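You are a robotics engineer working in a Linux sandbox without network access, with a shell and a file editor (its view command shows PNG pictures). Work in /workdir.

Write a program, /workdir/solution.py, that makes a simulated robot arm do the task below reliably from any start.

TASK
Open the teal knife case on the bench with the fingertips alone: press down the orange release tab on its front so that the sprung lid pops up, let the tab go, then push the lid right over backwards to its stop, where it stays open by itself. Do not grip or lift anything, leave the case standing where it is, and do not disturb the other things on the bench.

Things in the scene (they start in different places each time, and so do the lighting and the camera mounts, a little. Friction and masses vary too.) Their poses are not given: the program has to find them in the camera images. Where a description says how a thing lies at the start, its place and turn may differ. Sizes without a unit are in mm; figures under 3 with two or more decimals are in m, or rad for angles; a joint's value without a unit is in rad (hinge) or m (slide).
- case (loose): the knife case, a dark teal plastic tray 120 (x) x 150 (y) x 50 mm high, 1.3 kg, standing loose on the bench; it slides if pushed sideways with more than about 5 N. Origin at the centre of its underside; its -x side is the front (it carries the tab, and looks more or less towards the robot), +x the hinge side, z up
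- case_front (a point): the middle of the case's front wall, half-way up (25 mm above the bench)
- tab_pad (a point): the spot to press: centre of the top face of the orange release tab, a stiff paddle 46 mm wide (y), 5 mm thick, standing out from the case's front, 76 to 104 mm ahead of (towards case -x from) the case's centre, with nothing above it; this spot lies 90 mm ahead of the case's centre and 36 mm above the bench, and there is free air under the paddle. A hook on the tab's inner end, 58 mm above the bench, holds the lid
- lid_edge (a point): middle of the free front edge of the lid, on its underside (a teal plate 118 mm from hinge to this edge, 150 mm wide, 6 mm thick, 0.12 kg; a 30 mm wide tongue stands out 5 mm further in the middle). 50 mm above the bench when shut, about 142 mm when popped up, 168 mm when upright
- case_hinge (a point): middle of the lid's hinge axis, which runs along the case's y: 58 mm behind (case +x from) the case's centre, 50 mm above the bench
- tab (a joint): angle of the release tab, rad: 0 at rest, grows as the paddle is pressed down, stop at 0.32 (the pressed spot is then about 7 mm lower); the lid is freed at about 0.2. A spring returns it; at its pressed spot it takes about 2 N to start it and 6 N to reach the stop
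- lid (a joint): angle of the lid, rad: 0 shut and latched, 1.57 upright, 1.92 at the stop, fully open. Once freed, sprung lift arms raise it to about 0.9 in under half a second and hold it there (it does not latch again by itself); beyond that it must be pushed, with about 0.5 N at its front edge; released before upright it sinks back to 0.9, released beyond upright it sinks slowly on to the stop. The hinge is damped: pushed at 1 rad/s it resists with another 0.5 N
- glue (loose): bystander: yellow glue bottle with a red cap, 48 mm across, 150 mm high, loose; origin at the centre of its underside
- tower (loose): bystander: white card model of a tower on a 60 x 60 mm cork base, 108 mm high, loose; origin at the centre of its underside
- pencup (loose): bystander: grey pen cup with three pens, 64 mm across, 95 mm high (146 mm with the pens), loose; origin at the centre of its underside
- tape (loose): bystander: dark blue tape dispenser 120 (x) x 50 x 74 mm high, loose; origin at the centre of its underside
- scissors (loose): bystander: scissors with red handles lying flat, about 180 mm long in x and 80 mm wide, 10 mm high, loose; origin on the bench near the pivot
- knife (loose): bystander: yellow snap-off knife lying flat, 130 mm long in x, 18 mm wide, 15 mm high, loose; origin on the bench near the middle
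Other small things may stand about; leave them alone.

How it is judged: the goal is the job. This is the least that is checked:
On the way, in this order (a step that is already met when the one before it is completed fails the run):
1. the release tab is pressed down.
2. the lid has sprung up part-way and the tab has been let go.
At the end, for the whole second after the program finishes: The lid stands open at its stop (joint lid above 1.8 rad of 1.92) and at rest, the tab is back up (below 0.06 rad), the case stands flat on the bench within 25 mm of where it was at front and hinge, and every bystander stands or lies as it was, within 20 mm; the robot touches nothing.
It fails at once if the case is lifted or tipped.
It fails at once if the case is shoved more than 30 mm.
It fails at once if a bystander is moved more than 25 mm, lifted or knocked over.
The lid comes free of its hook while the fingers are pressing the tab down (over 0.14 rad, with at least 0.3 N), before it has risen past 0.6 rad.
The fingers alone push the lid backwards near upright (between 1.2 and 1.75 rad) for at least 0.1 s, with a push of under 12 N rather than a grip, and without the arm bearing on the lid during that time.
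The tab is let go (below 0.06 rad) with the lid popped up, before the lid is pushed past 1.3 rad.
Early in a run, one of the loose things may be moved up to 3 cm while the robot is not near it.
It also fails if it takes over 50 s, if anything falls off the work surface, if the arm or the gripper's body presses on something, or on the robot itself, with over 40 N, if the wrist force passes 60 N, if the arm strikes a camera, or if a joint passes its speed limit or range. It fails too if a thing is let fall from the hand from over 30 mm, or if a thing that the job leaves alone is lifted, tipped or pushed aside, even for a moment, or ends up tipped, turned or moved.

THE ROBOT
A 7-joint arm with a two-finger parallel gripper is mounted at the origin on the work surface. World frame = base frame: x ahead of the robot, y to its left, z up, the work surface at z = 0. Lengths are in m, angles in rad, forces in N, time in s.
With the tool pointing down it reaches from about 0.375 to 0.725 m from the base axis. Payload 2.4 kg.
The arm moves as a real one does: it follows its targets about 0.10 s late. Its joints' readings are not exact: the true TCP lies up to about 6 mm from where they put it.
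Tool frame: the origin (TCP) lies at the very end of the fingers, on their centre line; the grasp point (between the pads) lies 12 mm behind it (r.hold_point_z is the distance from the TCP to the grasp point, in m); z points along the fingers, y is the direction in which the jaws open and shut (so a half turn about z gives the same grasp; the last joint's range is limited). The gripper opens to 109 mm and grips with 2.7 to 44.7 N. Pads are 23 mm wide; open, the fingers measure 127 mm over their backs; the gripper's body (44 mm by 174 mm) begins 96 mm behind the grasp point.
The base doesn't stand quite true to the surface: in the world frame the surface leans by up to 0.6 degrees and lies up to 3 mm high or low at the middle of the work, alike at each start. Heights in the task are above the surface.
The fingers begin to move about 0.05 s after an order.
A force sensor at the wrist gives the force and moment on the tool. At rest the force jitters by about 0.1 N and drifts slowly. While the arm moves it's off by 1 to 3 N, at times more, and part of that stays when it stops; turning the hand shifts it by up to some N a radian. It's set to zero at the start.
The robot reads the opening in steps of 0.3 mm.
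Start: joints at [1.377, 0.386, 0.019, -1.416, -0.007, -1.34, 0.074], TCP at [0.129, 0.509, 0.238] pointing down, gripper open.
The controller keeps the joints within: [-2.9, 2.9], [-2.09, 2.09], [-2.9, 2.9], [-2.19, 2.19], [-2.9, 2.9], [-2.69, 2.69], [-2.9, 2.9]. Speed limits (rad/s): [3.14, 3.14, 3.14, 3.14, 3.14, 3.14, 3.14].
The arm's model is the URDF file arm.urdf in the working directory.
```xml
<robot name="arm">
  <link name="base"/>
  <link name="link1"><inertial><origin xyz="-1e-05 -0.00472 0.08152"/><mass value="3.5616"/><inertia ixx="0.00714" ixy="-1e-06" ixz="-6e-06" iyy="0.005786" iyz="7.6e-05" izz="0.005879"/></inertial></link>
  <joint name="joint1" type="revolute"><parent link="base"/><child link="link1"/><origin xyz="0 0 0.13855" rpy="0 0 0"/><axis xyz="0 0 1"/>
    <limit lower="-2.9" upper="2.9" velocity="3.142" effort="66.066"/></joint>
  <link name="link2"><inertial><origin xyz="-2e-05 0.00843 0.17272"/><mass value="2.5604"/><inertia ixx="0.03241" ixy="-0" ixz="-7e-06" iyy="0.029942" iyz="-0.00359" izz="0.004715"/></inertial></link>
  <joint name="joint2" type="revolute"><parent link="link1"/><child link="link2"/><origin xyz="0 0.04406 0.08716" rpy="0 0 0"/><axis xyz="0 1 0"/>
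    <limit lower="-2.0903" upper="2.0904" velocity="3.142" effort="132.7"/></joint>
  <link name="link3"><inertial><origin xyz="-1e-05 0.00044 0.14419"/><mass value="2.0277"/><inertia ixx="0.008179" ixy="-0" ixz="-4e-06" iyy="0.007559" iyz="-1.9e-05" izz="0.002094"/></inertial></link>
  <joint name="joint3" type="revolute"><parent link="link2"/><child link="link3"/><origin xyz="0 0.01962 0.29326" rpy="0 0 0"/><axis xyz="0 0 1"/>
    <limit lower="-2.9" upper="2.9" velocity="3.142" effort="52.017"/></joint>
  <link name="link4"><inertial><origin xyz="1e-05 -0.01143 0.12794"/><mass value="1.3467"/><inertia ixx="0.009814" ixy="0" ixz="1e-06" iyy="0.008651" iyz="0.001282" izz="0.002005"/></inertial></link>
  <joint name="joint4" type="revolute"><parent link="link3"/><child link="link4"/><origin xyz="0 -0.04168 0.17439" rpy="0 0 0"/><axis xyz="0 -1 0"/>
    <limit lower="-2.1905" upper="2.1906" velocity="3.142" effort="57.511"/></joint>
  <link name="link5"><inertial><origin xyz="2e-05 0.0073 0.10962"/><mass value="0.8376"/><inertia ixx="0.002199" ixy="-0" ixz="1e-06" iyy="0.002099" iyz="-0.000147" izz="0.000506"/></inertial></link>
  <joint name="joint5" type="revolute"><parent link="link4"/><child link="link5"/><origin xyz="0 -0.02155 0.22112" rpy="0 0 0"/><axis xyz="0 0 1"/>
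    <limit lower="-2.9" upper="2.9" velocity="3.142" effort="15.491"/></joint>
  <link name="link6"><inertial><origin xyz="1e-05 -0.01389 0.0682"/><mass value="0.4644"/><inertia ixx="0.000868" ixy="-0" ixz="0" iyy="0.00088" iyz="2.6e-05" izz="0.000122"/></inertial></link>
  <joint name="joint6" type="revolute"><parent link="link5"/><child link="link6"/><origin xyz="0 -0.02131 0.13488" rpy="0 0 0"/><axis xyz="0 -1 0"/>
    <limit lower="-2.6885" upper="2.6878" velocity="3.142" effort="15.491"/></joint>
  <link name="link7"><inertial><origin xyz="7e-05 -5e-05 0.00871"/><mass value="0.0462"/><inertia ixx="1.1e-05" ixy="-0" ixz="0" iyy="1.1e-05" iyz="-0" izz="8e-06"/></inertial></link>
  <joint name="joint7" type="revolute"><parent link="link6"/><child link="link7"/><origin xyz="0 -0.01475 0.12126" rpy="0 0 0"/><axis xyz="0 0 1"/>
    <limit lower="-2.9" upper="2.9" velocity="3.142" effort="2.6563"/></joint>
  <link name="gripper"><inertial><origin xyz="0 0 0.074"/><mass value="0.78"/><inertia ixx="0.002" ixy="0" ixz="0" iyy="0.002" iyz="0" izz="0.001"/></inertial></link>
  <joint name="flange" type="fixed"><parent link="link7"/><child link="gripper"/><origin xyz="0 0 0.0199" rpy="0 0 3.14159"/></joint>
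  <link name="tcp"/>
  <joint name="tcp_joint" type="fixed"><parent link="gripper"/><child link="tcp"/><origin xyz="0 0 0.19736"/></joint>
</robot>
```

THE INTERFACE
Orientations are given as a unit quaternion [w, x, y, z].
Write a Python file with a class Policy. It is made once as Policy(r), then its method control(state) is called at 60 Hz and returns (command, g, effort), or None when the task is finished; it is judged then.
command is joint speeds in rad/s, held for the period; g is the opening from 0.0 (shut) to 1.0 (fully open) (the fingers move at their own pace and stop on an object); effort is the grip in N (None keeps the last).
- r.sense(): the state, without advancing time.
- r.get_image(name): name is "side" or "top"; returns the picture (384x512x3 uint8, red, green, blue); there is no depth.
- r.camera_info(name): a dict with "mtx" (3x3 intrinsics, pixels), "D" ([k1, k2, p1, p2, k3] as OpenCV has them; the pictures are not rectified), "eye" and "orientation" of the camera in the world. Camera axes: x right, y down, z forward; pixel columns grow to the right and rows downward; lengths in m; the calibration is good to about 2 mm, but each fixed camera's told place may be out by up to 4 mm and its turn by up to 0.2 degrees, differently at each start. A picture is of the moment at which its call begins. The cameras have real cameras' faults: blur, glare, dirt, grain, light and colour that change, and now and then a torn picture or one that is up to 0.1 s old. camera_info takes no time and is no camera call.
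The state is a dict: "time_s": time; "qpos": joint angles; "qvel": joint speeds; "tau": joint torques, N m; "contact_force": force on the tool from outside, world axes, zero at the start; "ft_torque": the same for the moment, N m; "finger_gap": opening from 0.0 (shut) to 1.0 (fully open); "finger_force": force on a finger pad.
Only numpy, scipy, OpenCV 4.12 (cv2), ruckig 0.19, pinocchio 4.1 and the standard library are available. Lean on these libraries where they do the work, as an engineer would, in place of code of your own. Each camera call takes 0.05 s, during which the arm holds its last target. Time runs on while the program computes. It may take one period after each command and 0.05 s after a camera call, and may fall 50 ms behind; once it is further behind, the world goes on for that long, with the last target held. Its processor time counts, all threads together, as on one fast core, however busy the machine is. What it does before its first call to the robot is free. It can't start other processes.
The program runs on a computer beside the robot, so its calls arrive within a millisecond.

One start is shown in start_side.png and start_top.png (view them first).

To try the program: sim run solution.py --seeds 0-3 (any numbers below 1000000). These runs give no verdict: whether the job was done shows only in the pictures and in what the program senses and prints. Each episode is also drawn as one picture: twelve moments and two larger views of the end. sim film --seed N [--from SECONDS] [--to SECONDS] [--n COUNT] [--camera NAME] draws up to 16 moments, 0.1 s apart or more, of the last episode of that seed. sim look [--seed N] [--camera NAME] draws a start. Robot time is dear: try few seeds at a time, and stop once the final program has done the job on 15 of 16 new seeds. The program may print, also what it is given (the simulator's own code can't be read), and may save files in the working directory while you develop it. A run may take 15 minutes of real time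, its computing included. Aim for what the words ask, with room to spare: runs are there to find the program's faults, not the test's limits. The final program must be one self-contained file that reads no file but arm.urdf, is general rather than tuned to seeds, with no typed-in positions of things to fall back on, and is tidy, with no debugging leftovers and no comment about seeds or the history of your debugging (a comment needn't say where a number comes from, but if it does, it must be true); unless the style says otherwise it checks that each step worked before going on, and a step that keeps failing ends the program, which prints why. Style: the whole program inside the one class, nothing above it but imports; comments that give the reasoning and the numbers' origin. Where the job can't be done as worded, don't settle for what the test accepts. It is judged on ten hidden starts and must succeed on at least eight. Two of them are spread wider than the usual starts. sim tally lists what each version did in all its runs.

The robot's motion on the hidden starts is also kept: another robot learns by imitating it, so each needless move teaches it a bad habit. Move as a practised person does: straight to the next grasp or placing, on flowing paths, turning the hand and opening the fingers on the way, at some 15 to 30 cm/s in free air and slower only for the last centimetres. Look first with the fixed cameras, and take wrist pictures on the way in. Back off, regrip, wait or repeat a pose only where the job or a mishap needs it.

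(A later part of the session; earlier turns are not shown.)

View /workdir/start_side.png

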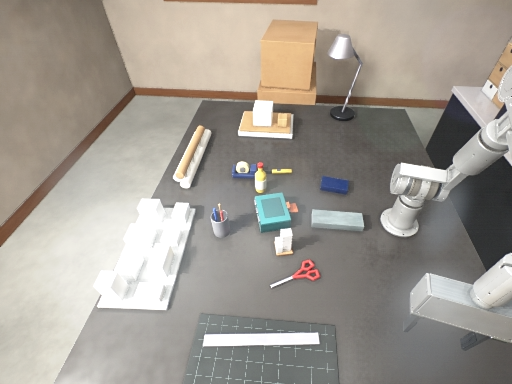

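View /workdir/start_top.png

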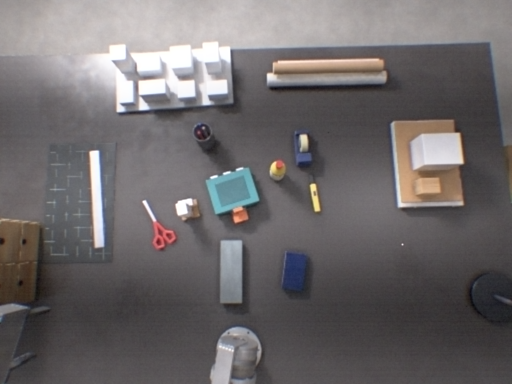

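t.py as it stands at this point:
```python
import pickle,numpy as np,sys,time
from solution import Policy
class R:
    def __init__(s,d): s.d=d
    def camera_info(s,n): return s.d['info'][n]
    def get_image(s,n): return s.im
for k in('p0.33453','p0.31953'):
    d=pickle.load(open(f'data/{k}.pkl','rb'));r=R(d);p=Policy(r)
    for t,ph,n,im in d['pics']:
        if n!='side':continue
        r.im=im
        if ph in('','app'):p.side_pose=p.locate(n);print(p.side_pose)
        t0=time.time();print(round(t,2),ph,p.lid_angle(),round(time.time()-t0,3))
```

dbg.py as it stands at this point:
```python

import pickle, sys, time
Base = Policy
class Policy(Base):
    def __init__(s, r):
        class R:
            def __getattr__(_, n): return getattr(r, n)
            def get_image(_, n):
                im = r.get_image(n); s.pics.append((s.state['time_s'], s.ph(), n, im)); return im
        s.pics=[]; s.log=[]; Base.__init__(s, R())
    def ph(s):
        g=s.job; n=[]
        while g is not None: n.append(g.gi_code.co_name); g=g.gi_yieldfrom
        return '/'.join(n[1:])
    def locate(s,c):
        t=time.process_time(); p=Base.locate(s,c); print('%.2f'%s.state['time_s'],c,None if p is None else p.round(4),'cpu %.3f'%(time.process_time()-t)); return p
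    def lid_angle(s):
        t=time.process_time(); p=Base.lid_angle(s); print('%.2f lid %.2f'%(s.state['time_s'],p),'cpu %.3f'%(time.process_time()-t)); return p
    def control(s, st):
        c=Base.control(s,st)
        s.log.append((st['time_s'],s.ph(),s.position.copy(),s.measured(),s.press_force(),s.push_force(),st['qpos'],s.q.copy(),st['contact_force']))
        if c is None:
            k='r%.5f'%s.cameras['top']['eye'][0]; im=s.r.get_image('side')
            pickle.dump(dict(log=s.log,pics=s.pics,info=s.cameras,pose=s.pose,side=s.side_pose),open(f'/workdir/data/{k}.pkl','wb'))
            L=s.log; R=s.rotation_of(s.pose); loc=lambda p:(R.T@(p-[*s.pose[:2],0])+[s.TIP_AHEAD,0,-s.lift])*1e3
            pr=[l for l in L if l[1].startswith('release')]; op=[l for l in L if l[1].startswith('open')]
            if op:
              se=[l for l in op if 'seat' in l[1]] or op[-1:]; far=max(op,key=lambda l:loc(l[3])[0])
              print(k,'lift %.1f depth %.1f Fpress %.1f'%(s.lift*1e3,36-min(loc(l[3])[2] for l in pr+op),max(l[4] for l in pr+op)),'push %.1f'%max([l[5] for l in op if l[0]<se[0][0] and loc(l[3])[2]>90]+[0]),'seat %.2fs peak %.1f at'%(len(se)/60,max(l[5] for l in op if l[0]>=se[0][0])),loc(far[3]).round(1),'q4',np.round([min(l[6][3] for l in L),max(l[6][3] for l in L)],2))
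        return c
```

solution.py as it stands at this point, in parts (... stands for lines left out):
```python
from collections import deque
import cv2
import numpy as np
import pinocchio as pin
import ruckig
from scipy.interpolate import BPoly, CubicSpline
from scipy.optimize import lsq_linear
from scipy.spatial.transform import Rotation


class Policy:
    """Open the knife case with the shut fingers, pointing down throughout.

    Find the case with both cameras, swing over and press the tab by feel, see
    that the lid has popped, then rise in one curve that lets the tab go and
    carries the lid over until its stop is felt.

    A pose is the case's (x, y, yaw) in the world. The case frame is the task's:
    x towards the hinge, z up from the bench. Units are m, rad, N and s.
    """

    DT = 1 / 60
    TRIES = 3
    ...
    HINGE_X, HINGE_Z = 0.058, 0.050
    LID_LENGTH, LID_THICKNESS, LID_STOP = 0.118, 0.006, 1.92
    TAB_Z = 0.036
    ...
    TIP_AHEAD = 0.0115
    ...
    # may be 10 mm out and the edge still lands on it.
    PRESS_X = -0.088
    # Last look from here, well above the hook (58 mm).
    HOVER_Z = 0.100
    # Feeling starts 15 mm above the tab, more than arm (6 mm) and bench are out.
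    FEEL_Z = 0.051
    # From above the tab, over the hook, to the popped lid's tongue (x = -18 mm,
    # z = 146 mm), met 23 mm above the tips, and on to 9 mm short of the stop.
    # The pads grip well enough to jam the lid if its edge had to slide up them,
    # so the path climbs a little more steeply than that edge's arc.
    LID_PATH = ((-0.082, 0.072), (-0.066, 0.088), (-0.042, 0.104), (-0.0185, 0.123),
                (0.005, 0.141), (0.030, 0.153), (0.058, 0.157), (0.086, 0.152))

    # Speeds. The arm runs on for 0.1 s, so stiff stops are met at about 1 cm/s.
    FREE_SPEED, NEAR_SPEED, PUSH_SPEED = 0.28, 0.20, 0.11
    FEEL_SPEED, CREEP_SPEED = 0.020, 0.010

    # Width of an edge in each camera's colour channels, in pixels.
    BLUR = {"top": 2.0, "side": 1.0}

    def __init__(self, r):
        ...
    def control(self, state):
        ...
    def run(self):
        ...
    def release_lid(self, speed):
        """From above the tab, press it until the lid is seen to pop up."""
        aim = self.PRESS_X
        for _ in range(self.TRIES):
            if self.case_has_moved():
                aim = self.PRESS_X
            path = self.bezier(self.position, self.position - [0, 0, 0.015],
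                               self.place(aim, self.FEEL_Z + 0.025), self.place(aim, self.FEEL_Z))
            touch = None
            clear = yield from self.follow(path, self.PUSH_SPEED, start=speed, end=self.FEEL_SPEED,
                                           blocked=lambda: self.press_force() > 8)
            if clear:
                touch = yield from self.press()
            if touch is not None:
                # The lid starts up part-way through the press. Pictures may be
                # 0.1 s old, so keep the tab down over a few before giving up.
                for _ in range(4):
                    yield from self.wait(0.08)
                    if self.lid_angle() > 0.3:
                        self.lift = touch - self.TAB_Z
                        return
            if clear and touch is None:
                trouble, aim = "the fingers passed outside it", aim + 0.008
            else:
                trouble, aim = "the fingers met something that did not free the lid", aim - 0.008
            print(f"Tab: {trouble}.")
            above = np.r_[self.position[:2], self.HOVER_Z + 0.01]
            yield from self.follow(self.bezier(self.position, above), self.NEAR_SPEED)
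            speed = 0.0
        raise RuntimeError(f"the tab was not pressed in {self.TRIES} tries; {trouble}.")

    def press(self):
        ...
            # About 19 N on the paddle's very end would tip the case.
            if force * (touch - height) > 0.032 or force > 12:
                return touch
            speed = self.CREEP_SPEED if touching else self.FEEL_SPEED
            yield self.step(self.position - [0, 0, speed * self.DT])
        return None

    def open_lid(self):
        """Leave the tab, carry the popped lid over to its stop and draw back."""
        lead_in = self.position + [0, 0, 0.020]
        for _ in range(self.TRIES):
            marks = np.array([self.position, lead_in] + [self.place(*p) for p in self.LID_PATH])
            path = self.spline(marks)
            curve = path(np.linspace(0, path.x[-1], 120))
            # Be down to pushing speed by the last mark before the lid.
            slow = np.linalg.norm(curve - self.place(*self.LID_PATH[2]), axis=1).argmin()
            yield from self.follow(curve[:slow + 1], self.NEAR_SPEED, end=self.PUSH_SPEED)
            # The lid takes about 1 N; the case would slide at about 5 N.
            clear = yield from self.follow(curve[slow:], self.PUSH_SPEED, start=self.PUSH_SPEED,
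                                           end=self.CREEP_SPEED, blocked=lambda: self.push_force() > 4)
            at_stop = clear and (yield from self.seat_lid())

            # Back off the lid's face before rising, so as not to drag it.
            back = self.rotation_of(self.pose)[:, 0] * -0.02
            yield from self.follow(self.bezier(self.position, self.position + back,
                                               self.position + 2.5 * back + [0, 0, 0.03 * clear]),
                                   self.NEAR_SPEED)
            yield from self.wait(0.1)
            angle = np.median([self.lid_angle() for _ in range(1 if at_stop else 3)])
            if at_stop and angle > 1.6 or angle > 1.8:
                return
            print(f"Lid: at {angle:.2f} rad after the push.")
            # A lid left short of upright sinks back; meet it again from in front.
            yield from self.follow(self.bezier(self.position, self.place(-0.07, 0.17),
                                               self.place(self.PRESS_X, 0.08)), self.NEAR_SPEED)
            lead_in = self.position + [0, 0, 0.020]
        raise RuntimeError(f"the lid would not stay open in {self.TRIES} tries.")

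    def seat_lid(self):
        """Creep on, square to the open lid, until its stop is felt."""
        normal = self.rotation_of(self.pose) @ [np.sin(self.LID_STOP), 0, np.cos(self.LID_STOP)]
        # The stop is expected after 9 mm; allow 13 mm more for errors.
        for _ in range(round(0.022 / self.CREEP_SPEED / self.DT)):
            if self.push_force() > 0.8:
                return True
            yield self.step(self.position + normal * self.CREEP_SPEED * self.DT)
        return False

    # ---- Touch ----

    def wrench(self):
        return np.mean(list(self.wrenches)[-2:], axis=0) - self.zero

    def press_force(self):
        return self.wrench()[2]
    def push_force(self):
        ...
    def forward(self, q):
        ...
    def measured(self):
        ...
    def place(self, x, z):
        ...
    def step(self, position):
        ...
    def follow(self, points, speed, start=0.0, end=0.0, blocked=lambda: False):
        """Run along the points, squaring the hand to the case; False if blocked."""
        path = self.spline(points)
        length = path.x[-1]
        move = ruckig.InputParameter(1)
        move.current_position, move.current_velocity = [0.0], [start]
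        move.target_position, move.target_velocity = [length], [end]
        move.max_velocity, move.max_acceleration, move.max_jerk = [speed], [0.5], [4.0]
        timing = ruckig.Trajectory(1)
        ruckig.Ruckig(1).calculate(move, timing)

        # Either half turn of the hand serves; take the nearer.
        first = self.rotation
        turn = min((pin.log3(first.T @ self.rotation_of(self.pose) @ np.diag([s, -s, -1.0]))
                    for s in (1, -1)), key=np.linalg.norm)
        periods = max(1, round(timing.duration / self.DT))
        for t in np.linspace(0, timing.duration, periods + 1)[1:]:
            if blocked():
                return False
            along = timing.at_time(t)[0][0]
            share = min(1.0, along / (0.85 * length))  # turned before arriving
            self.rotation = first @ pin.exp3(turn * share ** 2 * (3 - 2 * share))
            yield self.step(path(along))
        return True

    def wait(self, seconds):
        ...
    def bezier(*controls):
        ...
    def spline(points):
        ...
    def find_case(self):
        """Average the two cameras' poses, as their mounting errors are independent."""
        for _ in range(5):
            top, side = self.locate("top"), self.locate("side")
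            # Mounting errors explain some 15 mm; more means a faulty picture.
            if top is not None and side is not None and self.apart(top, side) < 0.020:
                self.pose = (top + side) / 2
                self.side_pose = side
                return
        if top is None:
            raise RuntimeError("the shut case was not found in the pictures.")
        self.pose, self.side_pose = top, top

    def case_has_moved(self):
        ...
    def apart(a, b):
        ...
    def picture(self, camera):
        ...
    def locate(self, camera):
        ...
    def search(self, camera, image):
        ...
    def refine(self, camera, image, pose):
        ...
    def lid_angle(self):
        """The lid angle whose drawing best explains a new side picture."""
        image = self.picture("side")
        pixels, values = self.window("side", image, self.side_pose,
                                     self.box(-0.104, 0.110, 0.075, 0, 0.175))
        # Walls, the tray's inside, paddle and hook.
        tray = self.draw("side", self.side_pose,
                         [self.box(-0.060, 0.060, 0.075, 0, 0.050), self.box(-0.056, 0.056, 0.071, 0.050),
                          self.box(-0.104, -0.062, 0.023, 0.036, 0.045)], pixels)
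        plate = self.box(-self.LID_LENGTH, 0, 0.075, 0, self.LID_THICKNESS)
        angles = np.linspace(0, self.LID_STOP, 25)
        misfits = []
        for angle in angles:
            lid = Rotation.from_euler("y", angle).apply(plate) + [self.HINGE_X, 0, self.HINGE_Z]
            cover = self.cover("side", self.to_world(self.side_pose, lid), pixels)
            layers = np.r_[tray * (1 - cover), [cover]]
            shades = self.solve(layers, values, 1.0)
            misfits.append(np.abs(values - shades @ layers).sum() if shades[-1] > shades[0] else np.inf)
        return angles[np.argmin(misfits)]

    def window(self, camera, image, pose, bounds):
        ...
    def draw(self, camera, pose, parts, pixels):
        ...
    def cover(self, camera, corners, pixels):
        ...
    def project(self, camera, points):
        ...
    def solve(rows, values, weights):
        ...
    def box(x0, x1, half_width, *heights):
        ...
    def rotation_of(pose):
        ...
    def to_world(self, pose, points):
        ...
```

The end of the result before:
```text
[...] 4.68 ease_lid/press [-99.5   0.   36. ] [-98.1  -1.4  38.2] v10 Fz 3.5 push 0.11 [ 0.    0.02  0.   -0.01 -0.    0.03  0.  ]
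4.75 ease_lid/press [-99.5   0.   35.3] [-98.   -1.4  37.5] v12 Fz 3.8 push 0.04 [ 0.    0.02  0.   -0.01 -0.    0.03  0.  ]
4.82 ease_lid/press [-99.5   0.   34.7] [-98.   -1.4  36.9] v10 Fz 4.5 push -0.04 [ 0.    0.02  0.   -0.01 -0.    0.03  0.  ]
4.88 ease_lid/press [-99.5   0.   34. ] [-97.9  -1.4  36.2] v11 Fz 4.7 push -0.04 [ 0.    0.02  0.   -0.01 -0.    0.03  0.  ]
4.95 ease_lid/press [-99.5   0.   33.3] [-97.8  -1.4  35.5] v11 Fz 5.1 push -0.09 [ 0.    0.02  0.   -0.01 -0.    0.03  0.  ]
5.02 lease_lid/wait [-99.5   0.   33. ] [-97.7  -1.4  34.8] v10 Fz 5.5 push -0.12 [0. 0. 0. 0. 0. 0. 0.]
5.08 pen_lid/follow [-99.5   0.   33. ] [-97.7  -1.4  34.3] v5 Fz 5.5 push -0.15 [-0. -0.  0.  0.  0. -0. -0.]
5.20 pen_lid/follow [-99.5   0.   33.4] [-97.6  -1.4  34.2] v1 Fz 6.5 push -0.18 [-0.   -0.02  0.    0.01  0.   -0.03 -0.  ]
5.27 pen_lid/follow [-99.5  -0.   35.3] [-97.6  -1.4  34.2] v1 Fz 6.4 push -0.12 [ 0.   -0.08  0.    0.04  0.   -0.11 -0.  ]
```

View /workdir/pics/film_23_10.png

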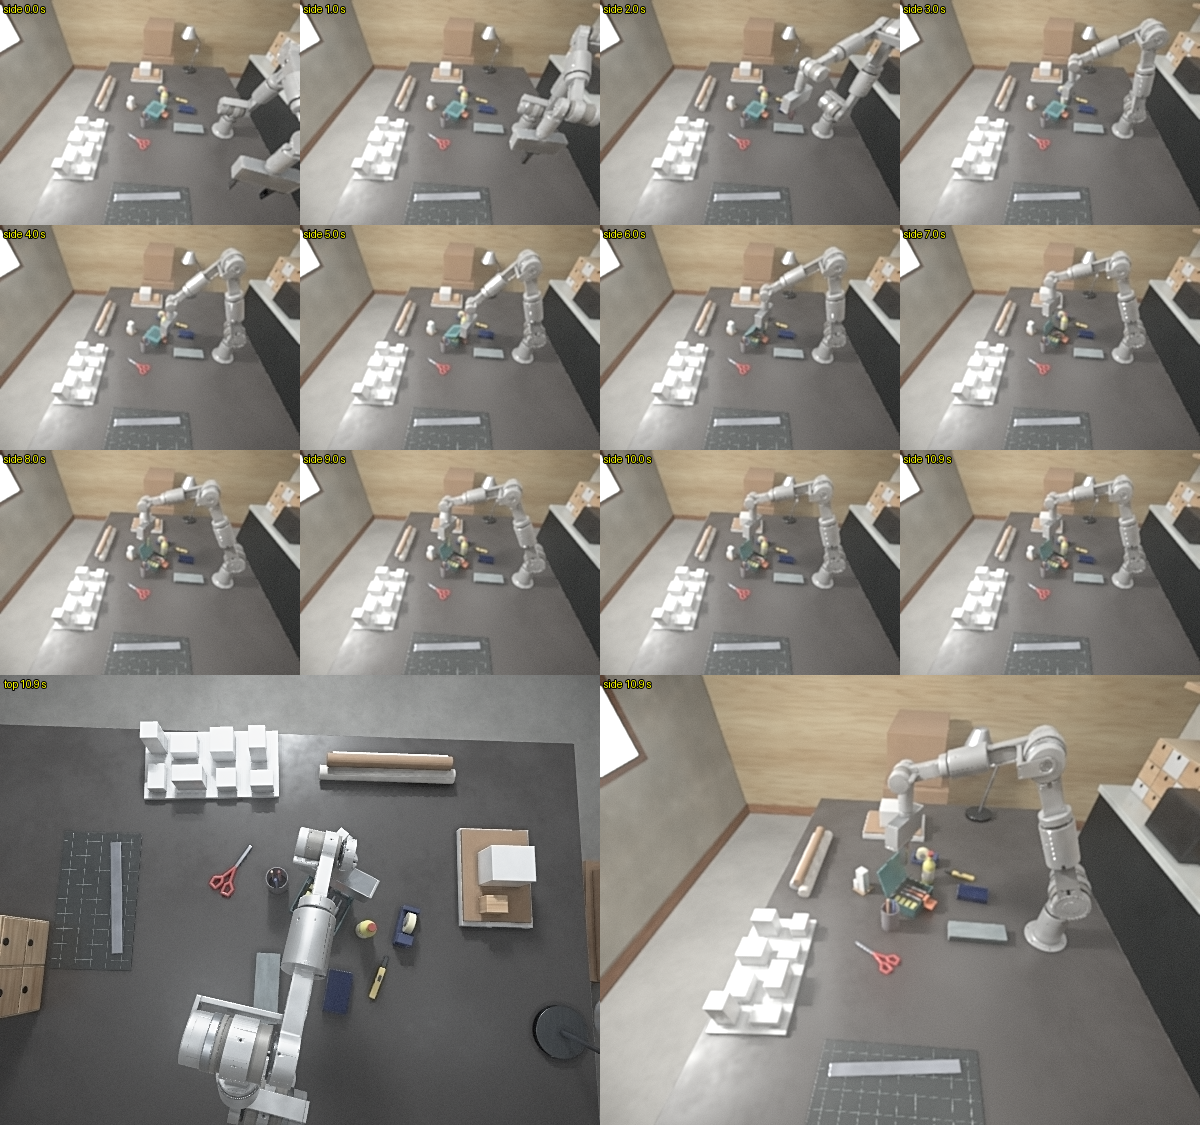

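```bash
cd /workdir; python3 - <<'E'
s=open('solution.py').read()
def rep(a,b):
    global s
    assert s.count(a)==1,a
    s=s.replace(a,b)
a=s.index('    def open_lid(self):'); b=s.index('    # ---- Touch ----')
s=s[:a]+'''    def open_lid(self):
        """Leave the tab, carry the popped lid over to its stop and draw back."""
        for _ in range(self.TRIES):
            # Straight up at first, which lets the tab go long before the lid is met.
            marks = [self.position, self.position + [0, 0, 0.020]]
            path = self.spline(np.array(marks + [self.place(*mark) for mark in self.LID_PATH]))
            curve = path(np.linspace(0, path.x[-1], 120))
            # Be down to pushing speed by the last mark before the lid.
            slow = np.linalg.norm(curve - self.place(*self.LID_PATH[2]), axis=1).argmin()
            yield from self.follow(curve[:slow + 1], self.NEAR_SPEED, end=self.PUSH_SPEED)
            # The lid takes about 1 N; the case would slide at about 5 N.
            clear = yield from self.follow(curve[slow:], self.PUSH_SPEED, start=self.PUSH_SPEED,
                                           blocked=lambda: self.push_force() > 2.5)

            # Back off the lid's face before rising, so as not to drag it.
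            back = self.rotation_of(self.pose)[:, 0] * -0.02
            away = self.position + 2.5 * back + [0, 0, 0.03 if clear else 0]
            yield from self.follow(self.bezier(self.position, self.position + back, away),
                                   self.NEAR_SPEED)
            if (yield from self.lid_passes(1.8)):
                return
            print("Lid: not at its stop after the push.")
            # A lid left short of upright sinks back; meet it again from in front.
            front = np.r_[self.place(self.PRESS_X, 0)[:2], self.position[2]]
            yield from self.follow(self.bezier(self.position, front, self.place(self.PRESS_X, 0.045)),
                                   self.NEAR_SPEED)
        raise RuntimeError(f"the lid would not stay open in {self.TRIES} tries.")

    def lid_passes(self, angle):
        """Whether the lid is seen beyond the angle; it may still be moving, or a picture old."""
        for _ in range(4):
            yield from self.wait(0.08)
            if self.lid_angle() > angle:
                return True
        return False

'''+s[b:]
a=s.index('            if touch is not None:\n                # The lid starts'); b=s.index('            if clear and touch is None:')
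s=s[:a]+'''            # The lid starts up part-way through the press, so it is seen at once.
            if touch is not None and (yield from self.lid_passes(0.3)):
                self.lift = touch - self.TAB_Z
                return
'''+s[b:]
rep('''        # Either half turn of the hand serves; take the nearer.
        first = self.rotation
        turn = min((pin.log3(first.T @ self.rotation_of(self.pose) @ np.diag([s, -s, -1.0]))
                    for s in (1, -1)), key=np.linalg.norm)
''','''        # The tool's x along the case's x: the hand then swings round with the
        # base, and the last joint stays near the middle of its range.
        first = self.rotation
        turn = pin.log3(first.T @ self.rotation_of(self.pose) @ np.diag([1.0, -1.0, -1.0]))
''')
rep('carries the lid over until its stop is felt.','carries the lid over backwards, and see that it has come to its stop.')
rep('''met 23 mm above the tips, and on to 9 mm short of the stop.
    # The pads grip well enough to jam the lid if its edge had to slide up them,
    # so the path climbs a little more steeply than that edge's arc.
''','''met 23 mm above the tips, and over. The pads grip well enough
    # to jam the lid if its edge had to slide up them, so the path climbs a
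    # little more steeply than that edge's arc. It ends at 1.85 rad, 8 mm short
    # of the stop: there the lid runs ahead under its own weight, and the stiff
    # arm would only shove or tip the case.
''')
rep('(0.086, 0.152)','(0.087, 0.152)')
rep("so stiff stops are met at about 1 cm/s.","so the tab is pressed at only 1 cm/s.")
rep('''        if top is None:
            raise RuntimeError("the shut case was not found in the pictures.")
        self.pose, self.side_pose = top, top
''','''        # Go by one camera, the top one for choice, as nothing stands in its way.
        self.pose = self.side_pose = side if top is None else top
        if self.pose is None:
            raise RuntimeError("the shut case was not found in the pictures.")
''')
open('solution.py','w').write(s)
d=open('dbg.py').read()
d=d.replace("se=[l for l in op if 'seat' in l[1]] or op[-1:];","se=op[-1:];").replace("'seat %.2fs peak %.1f at'%(len(se)/60,max(l[5] for l in op if l[0]>=se[0][0])),","'end',").replace("],2))\n","],2),'q7 %.2f'%max(abs(l[6][6]) for l in L))\n")
open('dbg.py','w').write(d)
E
cat > t.py <<'E'
import pickle,numpy as np,glob,sys
src=open('solution.py').read().replace("        return angles[np.argmin(misfits)]","        self.mis=np.array(misfits);self.ang=angles\n        return angles[np.argmin(misfits)]");exec(src)
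class R:
    def __init__(s,d): s.d=d
    def camera_info(s,n): return s.d['info'][n]
    def get_image(s,n): return s.im
for k in sorted(glob.glob('data/r*.pkl')):
    d=pickle.load(open(k,'rb'));r=R(d);p=Policy(r);p.side_pose=d['side'];o=k+' yaw %5.2f'%d['pose'][2]
    P=[x for x in d['pics'] if x[2]=='side']
    for x,th in((P[1],.3),([x for x in P if x[1].startswith('release')][-1],.3),(P[-1],1.8)):
        r.im=x[3];a=p.lid_angle();o+='  | %.2f ratio %.2f'%(a,p.mis[p.ang<th].min()/p.mis[p.ang>th].min())
        if th<1 and x is P[1]: o+=' sc %.2f'%p.search('side',p.picture('side'))[0]
    print(o,'vs<1.5 %.2f'%(p.mis[p.ang<1.5].min()/p.mis.min()))
E
python3 t.py
cat > kin.py <<'E'
import pickle,numpy as np
from solution import Policy
d=pickle.load(open('data/s0.pkl','rb'))
class R:
    def camera_info(s,n): return d['info'][n]
for pose in([.45,0,0],[.46,-.1,.6],[.47,.15,-.7],[.68,-.15,0],[.7,.1,.6],[.72,0,0],[.55,-.22,-.8]):
    class P(Policy):
        def find_case(s): s.pose=np.array(pose,float)
        def case_has_moved(s): return False
        def lid_angle(s): return 1.92
    p=P(R());q=d['st']['qpos'].copy();V=[];E=[];T=[];Q=[]
    while True:
        x=p.forward(q).translation
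        F=max(0,.036-x[2])*700+2*(x[2]<.036)
        c=p.control(dict(qpos=q,contact_force=np.array([0,0,F]),ft_torque=np.zeros(3)))
        if c is None:break
        q=q+c[0]/60;V.append(c[0]);M=p.forward(q);E.append(np.linalg.norm(M.translation-p.position));T.append(np.arccos(-M.rotation[2,2].clip(-1,1)));Q.append(q)
    print(pose,'t %.1f vmax %.2f err %.4f tilt %.2f'%(len(V)/60,np.abs(V).max(),max(E),max(T)),np.abs(Q).max(0).round(2))
E
python3 kin.py | grep -v Done
python3 - <<'E'
import pickle,numpy as np
for s in range(16):
    d=pickle.load(open(f'/workdir/data/s{s}.pkl','rb'))
    for n in('top','side'):
        I=np.array(d['img'][n],float).mean(-1);m=np.median(I,0);r=np.abs(I-m).mean(2).reshape(3,24,16).mean(2)
        if r.max()>3*np.median(r)+1.5: print(s,n,r.round(0)[r.max(1).argmax()])
E
```

```text
[0.45, 0, 0] t 7.9 vmax 0.91 err 0.0001 tilt 0.07 [1.38 0.45 0.02 2.17 0.02 1.34 0.36]
[0.46, -0.1, 0.6] t 8.5 vmax 0.99 err 0.0000 tilt 0.00 [1.38 0.45 0.02 2.07 0.01 1.34 0.9 ]
[0.47, 0.15, -0.7] t 7.3 vmax 1.47 err 0.0000 tilt 0.00 [1.38 0.48 0.02 1.96 0.02 1.34 1.32]
[0.68, -0.15, 0] t 8.8 vmax 0.91 err 0.0000 tilt 0.02 [1.38 1.06 0.02 1.81 0.02 1.68 0.18]
[0.7, 0.1, 0.6] t 8.3 vmax 0.99 err 0.0000 tilt 0.04 [1.38 1.06 0.02 1.65 0.02 1.68 0.46]
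[0.72, 0, 0] t 8.4 vmax 0.97 err 0.0001 tilt 0.09 [1.38 1.06 0.02 1.67 0.03 1.7  0.18]
[0.55, -0.22, -0.8] t 8.6 vmax 0.80 err 0.0000 tilt 0.00 [1.38 0.73 0.02 1.88 0.02 1.34 0.73]
0 top [4. 4. 4. 3. 3. 3. 3. 3. 3. 3. 3. 3. 3. 3. 3. 3. 3. 3. 3. 3. 2. 3. 3. 3.]
1 top [6. 6. 6. 6. 5. 5. 5. 5. 5. 4. 4. 5. 5. 5. 6. 5. 5. 5. 5. 5. 4. 5. 4. 4.]
4 top [6. 8. 9. 4. 0. 1. 3. 4. 4. 1. 0. 2. 4. 5. 5. 2. 0. 1. 3. 4. 3. 0. 0. 2.]
6 side [13. 11.  6.  1.  1.  7.  8.  6.  3.  0.  1.  6.  9. 10.  7.  3.  0.  2.
  8.  7.  5.  2.  0.  2.]
8 top [0. 4. 9. 8. 6. 2. 0. 1. 6. 6. 4. 2. 0. 3. 5. 6. 4. 1. 0. 2. 5. 5. 3. 1.]
10 top [6. 6. 5. 4. 4. 4. 4. 4. 4. 4. 4. 4. 4. 3. 4. 4. 4. 4. 4. 3. 3. 3. 3. 3.]
10 side [6. 7. 8. 4. 0. 1. 4. 5. 5. 2. 0. 1. 3. 6. 7. 6. 2. 0. 3. 5. 6. 5. 1. 0.]
11 top [27. 25. 15.  7.  1.  2. 14. 23. 22.  9.  0.  7. 27. 29. 22. 12.  2.  4.
 19. 24. 19.  7.  0.  9.]
11 side [33. 34. 28. 13.  0.  7. 21. 19. 12.  4.  0.  3. 17. 27. 26. 19.  6.  0.
 12. 19. 17. 10.  1.  0.]
12 side [13.  4.  0.  3.  8. 10.  8.  1.  0.  4.  9. 12. 13.  9.  1.  0.  4.  8.
  8.  4.  0.  1.  4.  7.]
14 top [26. 26. 10.  0.  6. 12. 15.  4.  0.  3. 11. 17. 20. 18.  6.  0.  6. 11.
 10.  3.  0.  4. 10. 15.]
Traceback (most recent call last):
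  File "/workdir/t.py", line 10, in <module>
    for x,th in((P[1],.3),([x for x in P if x[1].startswith('release')][-1],.3),(P[-1],1.8)):
                           ~~~~~~~~~~~~~~~~~~~~~~~~~~~~~~~~~~~~~~~~~~~~^^^^
IndexError: list index out of range
```

```bash
cd /workdir; sed -i "s/\[x for x in P if x\[1\].startswith('release')\]\[-1\]/P[-2]/" t.py; python3 t.py; cat solution.py dbg.py > dev.py; sim run dev.py --seeds 2-9 | grep -v drawn
```

```text
data/r0.32656.pkl yaw -0.13  | 0.08 ratio 0.95 sc 0.90  | 1.92 ratio inf  | 1.92 ratio 1.26 vs<1.5 1.72
data/r0.33912.pkl yaw  0.45  | 0.00 ratio 0.88 sc 0.86  | 1.92 ratio 1.04  | 1.92 ratio 1.03 vs<1.5 1.03
data/r0.34994.pkl yaw -0.10  | 0.08 ratio 0.96 sc 0.90  | 1.92 ratio inf  | 1.92 ratio 1.16 vs<1.5 1.55
data/r0.35282.pkl yaw  0.17  | 0.08 ratio 0.93 sc 0.85  | 1.92 ratio inf  | 1.92 ratio 1.25 vs<1.5 1.52
data/r0.35516.pkl yaw -0.47  | 0.08 ratio 0.96 sc 0.86  | 1.92 ratio inf  | 1.92 ratio 1.16 vs<1.5 1.49
seed 2: ran (9.47 s)
  peaks (forces smoothed over 0.04 s; joint_speed as a share of its limit): {'wrist_N': 8.18, 'joint_speed': 0.26}
  printed:
    0.00 top [ 0.5235 -0.0482 -0.1984] cpu 0.031
    0.00 side [ 0.5252 -0.0447 -0.2043] cpu 0.025
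    3.07 side [ 0.5252 -0.0447 -0.2029] cpu 0.024
    4.78 lid 0.48 cpu 0.008
    8.07 lid 1.92 cpu 0.008
    Done: the lid stands open at its stop.
    r0.32921 lift 5.3 depth 5.1 Fpress 8.0 push 0.9 end [ 87.6  -1.2 153. ] q4 [-2.01 -1.31] q7 0.40
seed 3: ran (9.43 s)
  peaks (forces smoothed over 0.04 s; joint_speed as a share of its limit): {'wrist_N': 6.11, 'joint_speed': 0.23}
  printed:
    0.00 top [ 0.566   0.0354 -0.0006] cpu 0.027
    0.00 side [0.5649 0.035  0.0097] cpu 0.024
    2.95 side [0.565  0.035  0.0095] cpu 0.015
    4.75 lid 0.48 cpu 0.009
    8.03 lid 1.92 cpu 0.007
    Done: the lid stands open at its stop.
    r0.34248 lift 5.0 depth 6.2 Fpress 6.4 push 0.9 end [ 87.4  -1.5 153. ] q4 [-1.9  -1.15] q7 0.29
seed 4: ran (9.73 s)
  peaks (forces smoothed over 0.04 s; joint_speed as a share of its limit): {'wrist_N': 5.56, 'joint_speed': 0.24}
  printed:
    0.00 top [ 0.5822 -0.0659 -0.256 ] cpu 0.027
    0.00 side [ 0.5852 -0.0633 -0.2479] cpu 0.019
    3.20 side [ 0.5852 -0.0632 -0.248 ] cpu 0.023
    5.07 lid 0.56 cpu 0.007
    8.33 lid 1.92 cpu 0.006
    Done: the lid stands open at its stop.
    r0.32018 lift 5.4 depth 7.1 Fpress 5.6 push 0.8 end [ 87.2  -1.3 153. ] q4 [-1.83 -1.06] q7 0.40
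seed 5: ran (9.37 s)
  peaks (forces smoothed over 0.04 s; joint_speed as a share of its limit): {'wrist_N': 7.53, 'joint_speed': 0.24}
  printed:
    0.00 top [ 0.5781  0.0724 -0.4177] cpu 0.026
    0.00 side [ 0.5786  0.0723 -0.4035] cpu 0.025
    2.78 side [ 0.5794  0.074  -0.3962] cpu 0.022
    4.70 lid 0.56 cpu 0.006
    7.97 lid 1.92 cpu 0.007
    Done: the lid stands open at its stop.
    r0.32843 lift 4.8 depth 7.1 Fpress 7.0 push 1.0 end [ 88.3  -1.6 153.1] q4 [-1.8  -1.12] q7 0.79
seed 6: ran (9.45 s)
  peaks (forces smoothed over 0.04 s; joint_speed as a share of its limit): {'wrist_N': 7.51, 'joint_speed': 0.24}
  printed:
    0.00 top [0.5406 0.0488 0.0323] cpu 0.025
    0.00 side [0.5426 0.05   0.0406] cpu 0.022
    2.88 side [0.5426 0.0501 0.0397] cpu 0.020
    4.77 lid 0.56 cpu 0.006
    8.05 lid 1.92 cpu 0.008
    Done: the lid stands open at its stop.
    r0.35648 lift 4.7 depth 6.9 Fpress 7.0 push 0.9 end [ 87.4  -1.2 153. ] q4 [-1.97 -1.24] q7 0.30
seed 7: ran (9.52 s)
  peaks (forces smoothed over 0.04 s; joint_speed as a share of its limit): {'wrist_N': 6.14, 'joint_speed': 0.25}
  printed:
    0.00 top [ 0.5345 -0.0171 -0.1374] cpu 0.027
    0.00 side [ 0.5379 -0.0164 -0.1271] cpu 0.024
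    3.02 side [ 0.538  -0.0162 -0.1268] cpu 0.024
    4.83 lid 0.48 cpu 0.007
    8.12 lid 1.92 cpu 0.007
    Done: the lid stands open at its stop.
    r0.31680 lift 5.0 depth 6.4 Fpress 6.3 push 0.9 end [ 87.5  -1.2 153. ] q4 [-1.99 -1.27] q7 0.37
seed 8: ran (9.58 s)
  peaks (forces smoothed over 0.04 s; joint_speed as a share of its limit): {'wrist_N': 6.23, 'joint_speed': 0.24}
  printed:
    0.00 top [ 0.5669 -0.0337 -0.3119] cpu 0.029
    0.00 side [ 0.5646 -0.0384 -0.3016] cpu 0.023
    3.07 side [ 0.5647 -0.0383 -0.3003] cpu 0.022
    4.90 lid 0.56 cpu 0.008
    8.18 lid 1.92 cpu 0.008
    Done: the lid stands open at its stop.
    r0.35048 lift 5.4 depth 6.7 Fpress 6.5 push 0.9 end [ 87.5  -1.1 152.9] q4 [-1.89 -1.15] q7 0.51
seed 9: ran (9.47 s)
  peaks (forces smoothed over 0.04 s; joint_speed as a share of its limit): {'wrist_N': 7.28, 'joint_speed': 0.23}
  printed:
    0.00 top [0.5838 0.0214 0.0577] cpu 0.026
    0.00 side [0.5797 0.0264 0.0813] cpu 0.021
    3.03 side [0.5798 0.0262 0.0814] cpu 0.021
    4.78 lid 0.48 cpu 0.009
    8.07 lid 1.92 cpu 0.008
    Done: the lid stands open at its stop.
    r0.32760 lift 5.4 depth 5.6 Fpress 7.4 push 0.9 end [ 87.2  -1.6 152.9] q4 [-1.85 -1.08] q7 0.20
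8 run
```

```bash
cd /workdir; cat > t2.py <<'E'
import pickle,numpy as np,glob,cv2
np.set_printoptions(linewidth=220,precision=2,suppress=True)
src=open('solution.py').read().replace("        return angles[np.argmin(misfits)]","        self.mis=np.array(misfits);self.ang=angles\n        return angles[np.argmin(misfits)]").replace("            misfits.append(","            self.sh.append(shades)\n            misfits.append(");exec(src)
class R:
    def __init__(s,d): s.d=d
    def camera_info(s,n): return s.d['info'][n]
    def get_image(s,n): return s.im
T=[]
for k in sorted(glob.glob('data/r*.pkl')):
    d=pickle.load(open(k,'rb'));r=R(d);p=Policy(r);p.side_pose=d['side']
    P=[x for x in d['pics'] if x[2]=='side'];o=k+' %.2f'%d['side'][2]
    for x in(P[1],P[2],P[-1]):
        r.im=x[3];p.sh=[];a=p.lid_angle();o+=' | %.2f %s'%(a,(p.sh[p.mis.argmin()]).round())
    print(o)
    if d['side'][2]>.4: print(p.mis/p.mis.min(),np.array(p.sh)[:,-1])
    u=p.project('side',p.to_world(p.side_pose,[0,0,.09])).astype(int);c=r.im[u[1]-40:u[1]+40,u[0]-40:u[0]+40];f=np.clip(128+1.5*(c[...,1]*1.-c[...,0]),0,255).astype(np.uint8)
    T.append(cv2.resize(np.vstack([c[...,::-1],np.dstack([f]*3)]),(240,480),interpolation=0))
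T+=[T[0]*0]*(-len(T)%7)
cv2.imwrite('m.png',np.vstack([np.hstack(T[i:i+7]) for i in range(0,len(T),7)]))
E
python3 t2.py
```

View /workdir/m.png

```text
data/r0.31680.pkl -0.13 | 0.00 [  4.  17. 155. -76.  76.] | 0.48 [  4.  22.   2. -25.  89.] | 1.92 [  3.  24.   2. -74.  46.]
data/r0.32018.pkl -0.25 | 0.08 [ -8.  -6.  18. -43.  27.] | 0.56 [ -7.  -5.  -3. -19.  32.] | 1.92 [ -7.  -5.  -8. -56.  14.]
data/r0.32656.pkl -0.13 | 0.08 [ -3.   8.  56. -54.  40.] | 0.56 [ -3.  10.  -3. -24.  45.] | 1.92 [ -3.  10.  -3. -59.  22.]
data/r0.32760.pkl 0.08 | 0.00 [ -2. -10.  91. -73.  52.] | 0.48 [ -2.  -7.   1. -20.  41.] | 1.92 [ -3.  -4.  -4. -76.  30.]
data/r0.32843.pkl -0.40 | 0.08 [ -5.  23.  83. -91.  56.] | 0.56 [ -5.  22. -10. -29.  49.] | 1.92 [ -7.  29.  -8. -90.  51.]
data/r0.32921.pkl -0.20 | 0.00 [ -3.   5.  83. -75.  61.] | 0.48 [ -3.   9.  -1. -24.  68.] | 1.92 [ -4.   9.  -3. -76.  39.]
data/r0.33912.pkl 0.45 | 0.00 [  3.  13.  57. -69.  47.] | 0.40 [  4.  14.   2. -25.  36.] | 1.92 [  4.  15.   4. -58.  29.]
[1.03 1.03 1.04 1.05 1.06 1.05 1.07 1.08 1.08 1.09 1.09 1.08 1.08 1.07 1.06 1.06 1.06 1.06 1.06 1.07 1.07 1.07 1.07 1.05 1.  ] [ 4.19  4.76  4.61  4.32  4.3   4.61  4.52  4.66  4.85  5.    5.03  5.07  5.33  5.82  6.38  6.95  7.53  8.21  9.03  9.81 10.2  10.62 12.32 22.89 29.19]
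data/r0.34248.pkl 0.01 | 0.08 [ -6.  -2.  69. -52.  35.] | 0.48 [ -5.   0.  -3. -23.  38.] | 1.92 [ -6.   1.  -6. -62.  19.]
data/r0.34994.pkl -0.10 | 0.08 [ -3.   7.  98. -76.  68.] | 0.40 [ -2.   8.  -0. -37.  49.] | 1.92 [ -3.  11.  -2. -76.  41.]
data/r0.35048.pkl -0.30 | 0.08 [ -0.  20.  91. -74.  58.] | 0.56 [ -0.  21.   3. -25.  68.] | 1.92 [ -0.  21.  -1. -79.  35.]
data/r0.35282.pkl 0.18 | 0.08 [  0. -10.  89. -44.  31.] | 0.48 [  1.  -8.   1. -16.  26.] | 1.92 [ -0.  -5.  -2. -45.  19.]
data/r0.35516.pkl -0.47 | 0.08 [ -1.   7.  32. -36.  28.] | 0.56 [-1.  7. -0. -8. 27.] | 1.92 [ -1.   9.  -1. -44.  18.]
data/r0.35648.pkl 0.04 | 0.00 [ -4.  28. 216. -77.  61.] | 0.56 [ -3.  31.  -1. -33.  87.] | 1.92 [ -3.  32.  -6. -90.  35.]
```

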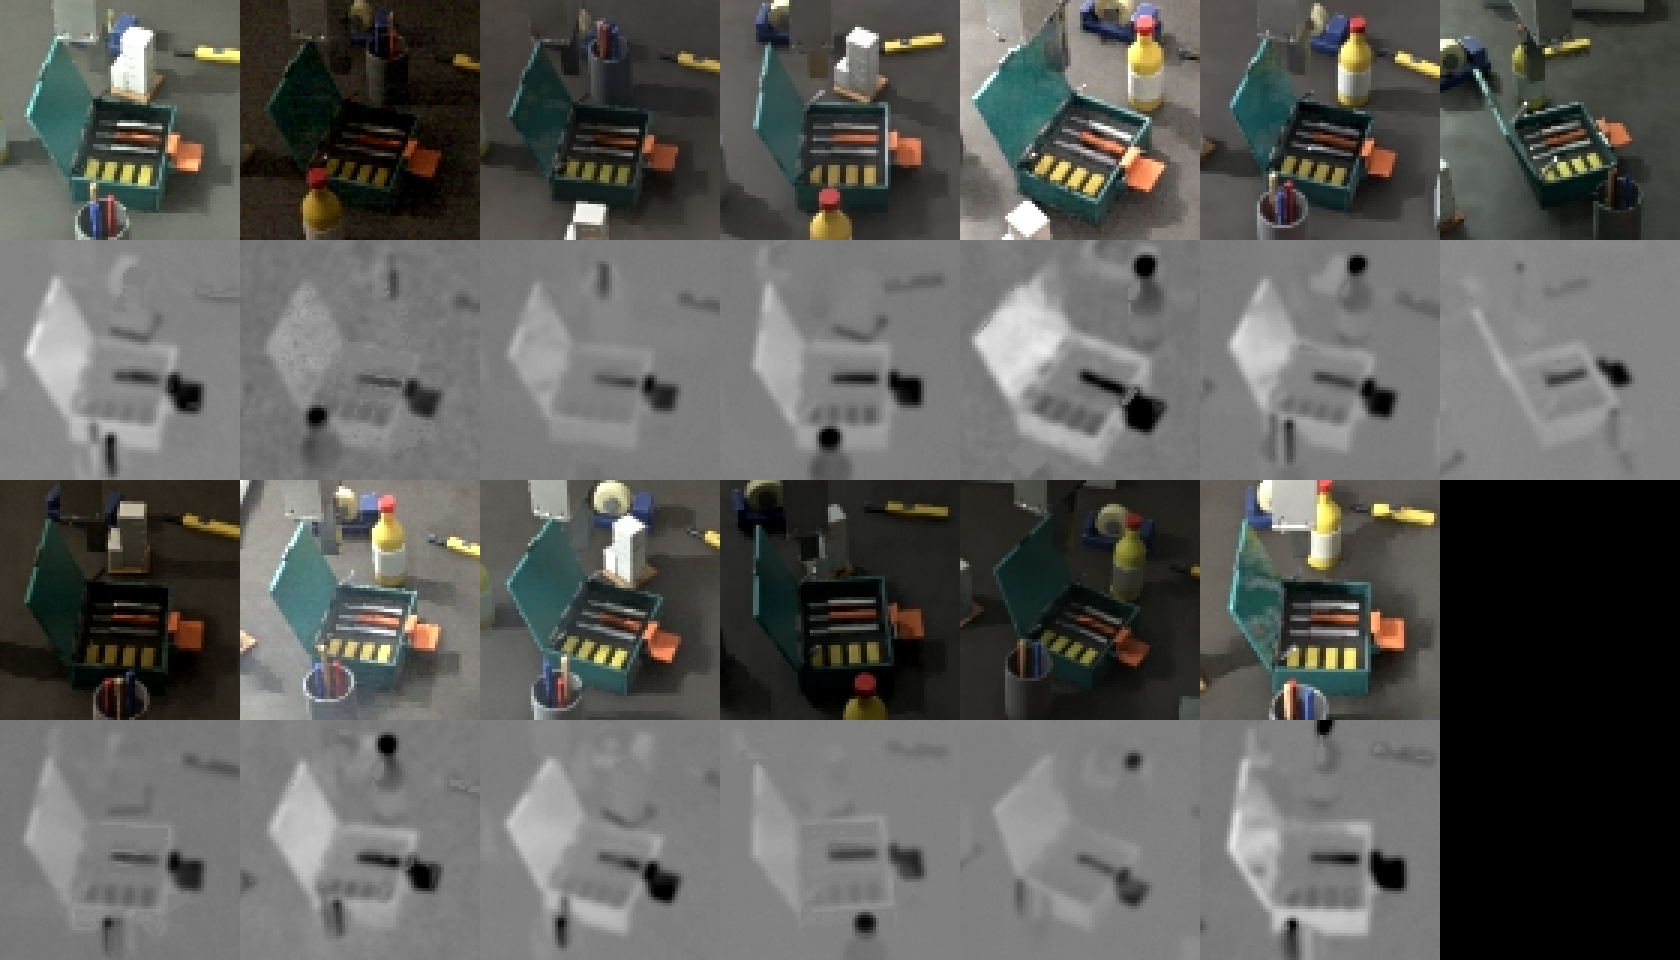

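```bash
cd /workdir; python3 - <<'E'
s=open('solution.py').read()
a="            misfits.append(np.abs(values - shades @ layers).sum() if shades[-1] > shades[0] else np.inf)\n"
assert a in s
s=s.replace(a,"""            # Even in dim light the lid is some 20 levels more teal than the bench.
            teal = shades[-1] > shades[0] + 8
            misfits.append(np.abs(values - shades @ layers).sum() if teal else np.inf)
""")
open('solution.py','w').write(s)
E
python3 t2.py | cut -c1-150
mk(){ cat solution.py dbg.py > $1; cat >> $1 <<E
    def find_case(s):
        Base.find_case(s); d=np.r_[(s.rotation_of(s.pose)@[$2,$3,0])[:2],$4]
        s.pose=s.pose+d
        if $5: s.side_pose=s.side_pose+d
E
}
mk f1.py 0.022 0.02 0.1 True; mk f2.py 0.010 0.008 0 False; mk f3.py -0.020 0 0 False; mk f4.py 0 0 0 False
cat >> f4.py <<'E'
    n=0
    def push_force(s):
        if s.n<4 and hasattr(s,'pose') and s.lift and (s.rotation_of(s.pose).T@(s.position-[*s.pose[:2],0]))[0]>0.005:
            s.n+=1; return 3.
        return Base.push_force(s)
E
for i in 1 2 3 4; do sim run f$i.py --seeds 2$i; done
```

```text
data/r0.31680.pkl -0.13 | 0.00 [  4.  17. 155. -76.  76.] | 0.48 [  4.  22.   2. -25.  89.] | 1.92 [  3.  24.   2. -74.  46.]
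data/r0.32018.pkl -0.25 | 0.08 [ -8.  -6.  18. -43.  27.] | 0.56 [ -7.  -5.  -3. -19.  32.] | 1.92 [ -7.  -5.  -8. -56.  14.]
data/r0.32656.pkl -0.13 | 0.08 [ -3.   8.  56. -54.  40.] | 0.56 [ -3.  10.  -3. -24.  45.] | 1.92 [ -3.  10.  -3. -59.  22.]
data/r0.32760.pkl 0.08 | 0.00 [ -2. -10.  91. -73.  52.] | 0.48 [ -2.  -7.   1. -20.  41.] | 1.92 [ -3.  -4.  -4. -76.  30.]
data/r0.32843.pkl -0.40 | 0.08 [ -5.  23.  83. -91.  56.] | 0.56 [ -5.  22. -10. -29.  49.] | 1.92 [ -7.  29.  -8. -90.  51.]
data/r0.32921.pkl -0.20 | 0.00 [ -3.   5.  83. -75.  61.] | 0.48 [ -3.   9.  -1. -24.  68.] | 1.92 [ -4.   9.  -3. -76.  39.]
data/r0.33912.pkl 0.45 | 0.00 [  3.  13.  57. -69.  47.] | 0.40 [  4.  14.   2. -25.  36.] | 1.92 [  4.  15.   4. -58.  29.]
[ inf  inf  inf  inf  inf  inf  inf  inf  inf  inf  inf  inf  inf  inf  inf  inf  inf  inf  inf  inf  inf  inf 1.07 1.05 1.  ] [ 4.19  4.76  4.61  4.3
data/r0.34248.pkl 0.01 | 0.08 [ -6.  -2.  69. -52.  35.] | 0.48 [ -5.   0.  -3. -23.  38.] | 1.92 [ -6.   1.  -6. -62.  19.]
data/r0.34994.pkl -0.10 | 0.08 [ -3.   7.  98. -76.  68.] | 0.40 [ -2.   8.  -0. -37.  49.] | 1.92 [ -3.  11.  -2. -76.  41.]
data/r0.35048.pkl -0.30 | 0.08 [ -0.  20.  91. -74.  58.] | 0.56 [ -0.  21.   3. -25.  68.] | 1.92 [ -0.  21.  -1. -79.  35.]
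data/r0.35282.pkl 0.18 | 0.08 [  0. -10.  89. -44.  31.] | 0.48 [  1.  -8.   1. -16.  26.] | 1.92 [ -0.  -5.  -2. -45.  19.]
data/r0.35516.pkl -0.47 | 0.08 [ -1.   7.  32. -36.  28.] | 0.56 [-1.  7. -0. -8. 27.] | 1.92 [ -1.   9.  -1. -44.  18.]
data/r0.35648.pkl 0.04 | 0.00 [ -4.  28. 216. -77.  61.] | 0.56 [ -3.  31.  -1. -33.  87.] | 1.92 [ -3.  32.  -6. -90.  35.]
seed 21: ran (9.97 s)
  peaks (forces smoothed over 0.04 s; joint_speed as a share of its limit): {'wrist_N': 5.33, 'joint_speed': 0.22}
  printed:
    0.00 top [ 0.549  -0.0372 -0.684 ] cpu 0.027
    0.00 side [ 0.543  -0.0397 -0.6697] cpu 0.022
    3.05 side [ 0.5587 -0.0116 -0.363 ] cpu 0.027
    3.05 side [ 0.5588 -0.0108 -0.351 ] cpu 0.022
    5.02 lid 0.64 cpu 0.009
    8.30 lid 1.76 cpu 0.009
    8.43 lid 1.76 cpu 0.010
    8.57 lid 1.84 cpu 0.007
    Done: the lid stands open at its stop.
    r0.35037 lift 5.3 depth 7.0 Fpress 5.6 push 1.1 end [ 87.8  -0.6 153.3] q4 [-1.89 -1.18] q7 0.80
seed 21 drawn, picture: /workdir/pics/film_32_21.png
1 run
seed 22: ran (9.7 s)
  peaks (forces smoothed over 0.04 s; joint_speed as a share of its limit): {'wrist_N': 15.26, 'joint_speed': 0.28}
  printed:
    0.00 top [ 0.525  -0.1604 -0.3117] cpu 0.026
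    0.00 side [ 0.5247 -0.161  -0.3168] cpu 0.025
    3.38 side [ 0.5248 -0.1607 -0.3145] cpu 0.020
    5.02 lid 0.40 cpu 0.011
    8.30 lid 1.92 cpu 0.004
    Done: the lid stands open at its stop.
    r0.32430 lift 6.0 depth 3.6 Fpress 15.1 push 0.9 end [ 86.5  -1.7 153. ] q4 [-1.93 -1.18] q7 0.32
seed 22 drawn, picture: /workdir/pics/film_33_22.png
1 run
seed 23: ran (22.38 s)
  peaks (forces smoothed over 0.04 s; joint_speed as a share of its limit): {'wrist_N': 4.74, 'joint_speed': 0.26}
  printed:
    0.00 top [ 0.5095 -0.0496 -0.4344] cpu 0.027
    0.00 side [ 0.5081 -0.0491 -0.4187] cpu 0.024
    2.93 side [ 0.5083 -0.0489 -0.4221] cpu 0.022
    Tab: the fingers passed outside it.
    6.32 side [ 0.5083 -0.0485 -0.422 ] cpu 0.025
    8.73 lid 0.64 cpu 0.008
    11.23 lid 0.88 cpu 0.004
    11.37 lid 0.88 cpu 0.005
    11.50 lid 0.88 cpu 0.003
    11.63 lid 0.88 cpu 0.004
    Lid: not at its stop after the push.
    15.28 lid 0.88 cpu 0.012
    15.42 lid 0.88 cpu 0.008
    15.55 lid 0.88 cpu 0.005
    15.68 lid 0.88 cpu 0.009
    Lid: not at its stop after the push.
    19.35 lid 0.88 cpu 0.009
    19.48 lid 0.88 cpu 0.006
    19.62 lid 0.88 cpu 0.010
    19.75 lid 0.88 cpu 0.009
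    Lid: not at its stop after the push.
    Stopped: the lid would not stay open in 3 tries.
    r0.34155 lift 5.0 depth 24.3 Fpress 4.3 push 2.8 end [ 27.3  -1.7 153.6] q4 [-2.11 -1.42] q7 0.67
seed 23 drawn, picture: /workdir/pics/film_34_23.png
1 run
seed 24: ran (13.67 s)
  peaks (forces smoothed over 0.04 s; joint_speed as a share of its limit): {'wrist_N': 5.39, 'joint_speed': 0.24}
  printed:
    0.00 top [ 0.592  -0.0756 -0.3349] cpu 0.023
    0.00 side [ 0.597  -0.0882 -0.3334] cpu 0.026
    3.25 side [ 0.5972 -0.0881 -0.3322] cpu 0.020
    5.07 lid 0.40 cpu 0.006
    7.47 lid 0.88 cpu 0.009
    7.60 lid 0.88 cpu 0.008
    7.73 lid 0.88 cpu 0.009
    7.87 lid 0.88 cpu 0.006
    Lid: not at its stop after the push.
    12.27 lid 1.92 cpu 0.005
    Done: the lid stands open at its stop.
    r0.34144 lift 5.8 depth 6.8 Fpress 6.1 push 3.0 end [ 87.4  -1.5 153.7] q4 [-1.81 -1.  ] q7 0.45
seed 24 drawn, picture: /workdir/pics/film_35_24.png
1 run
```

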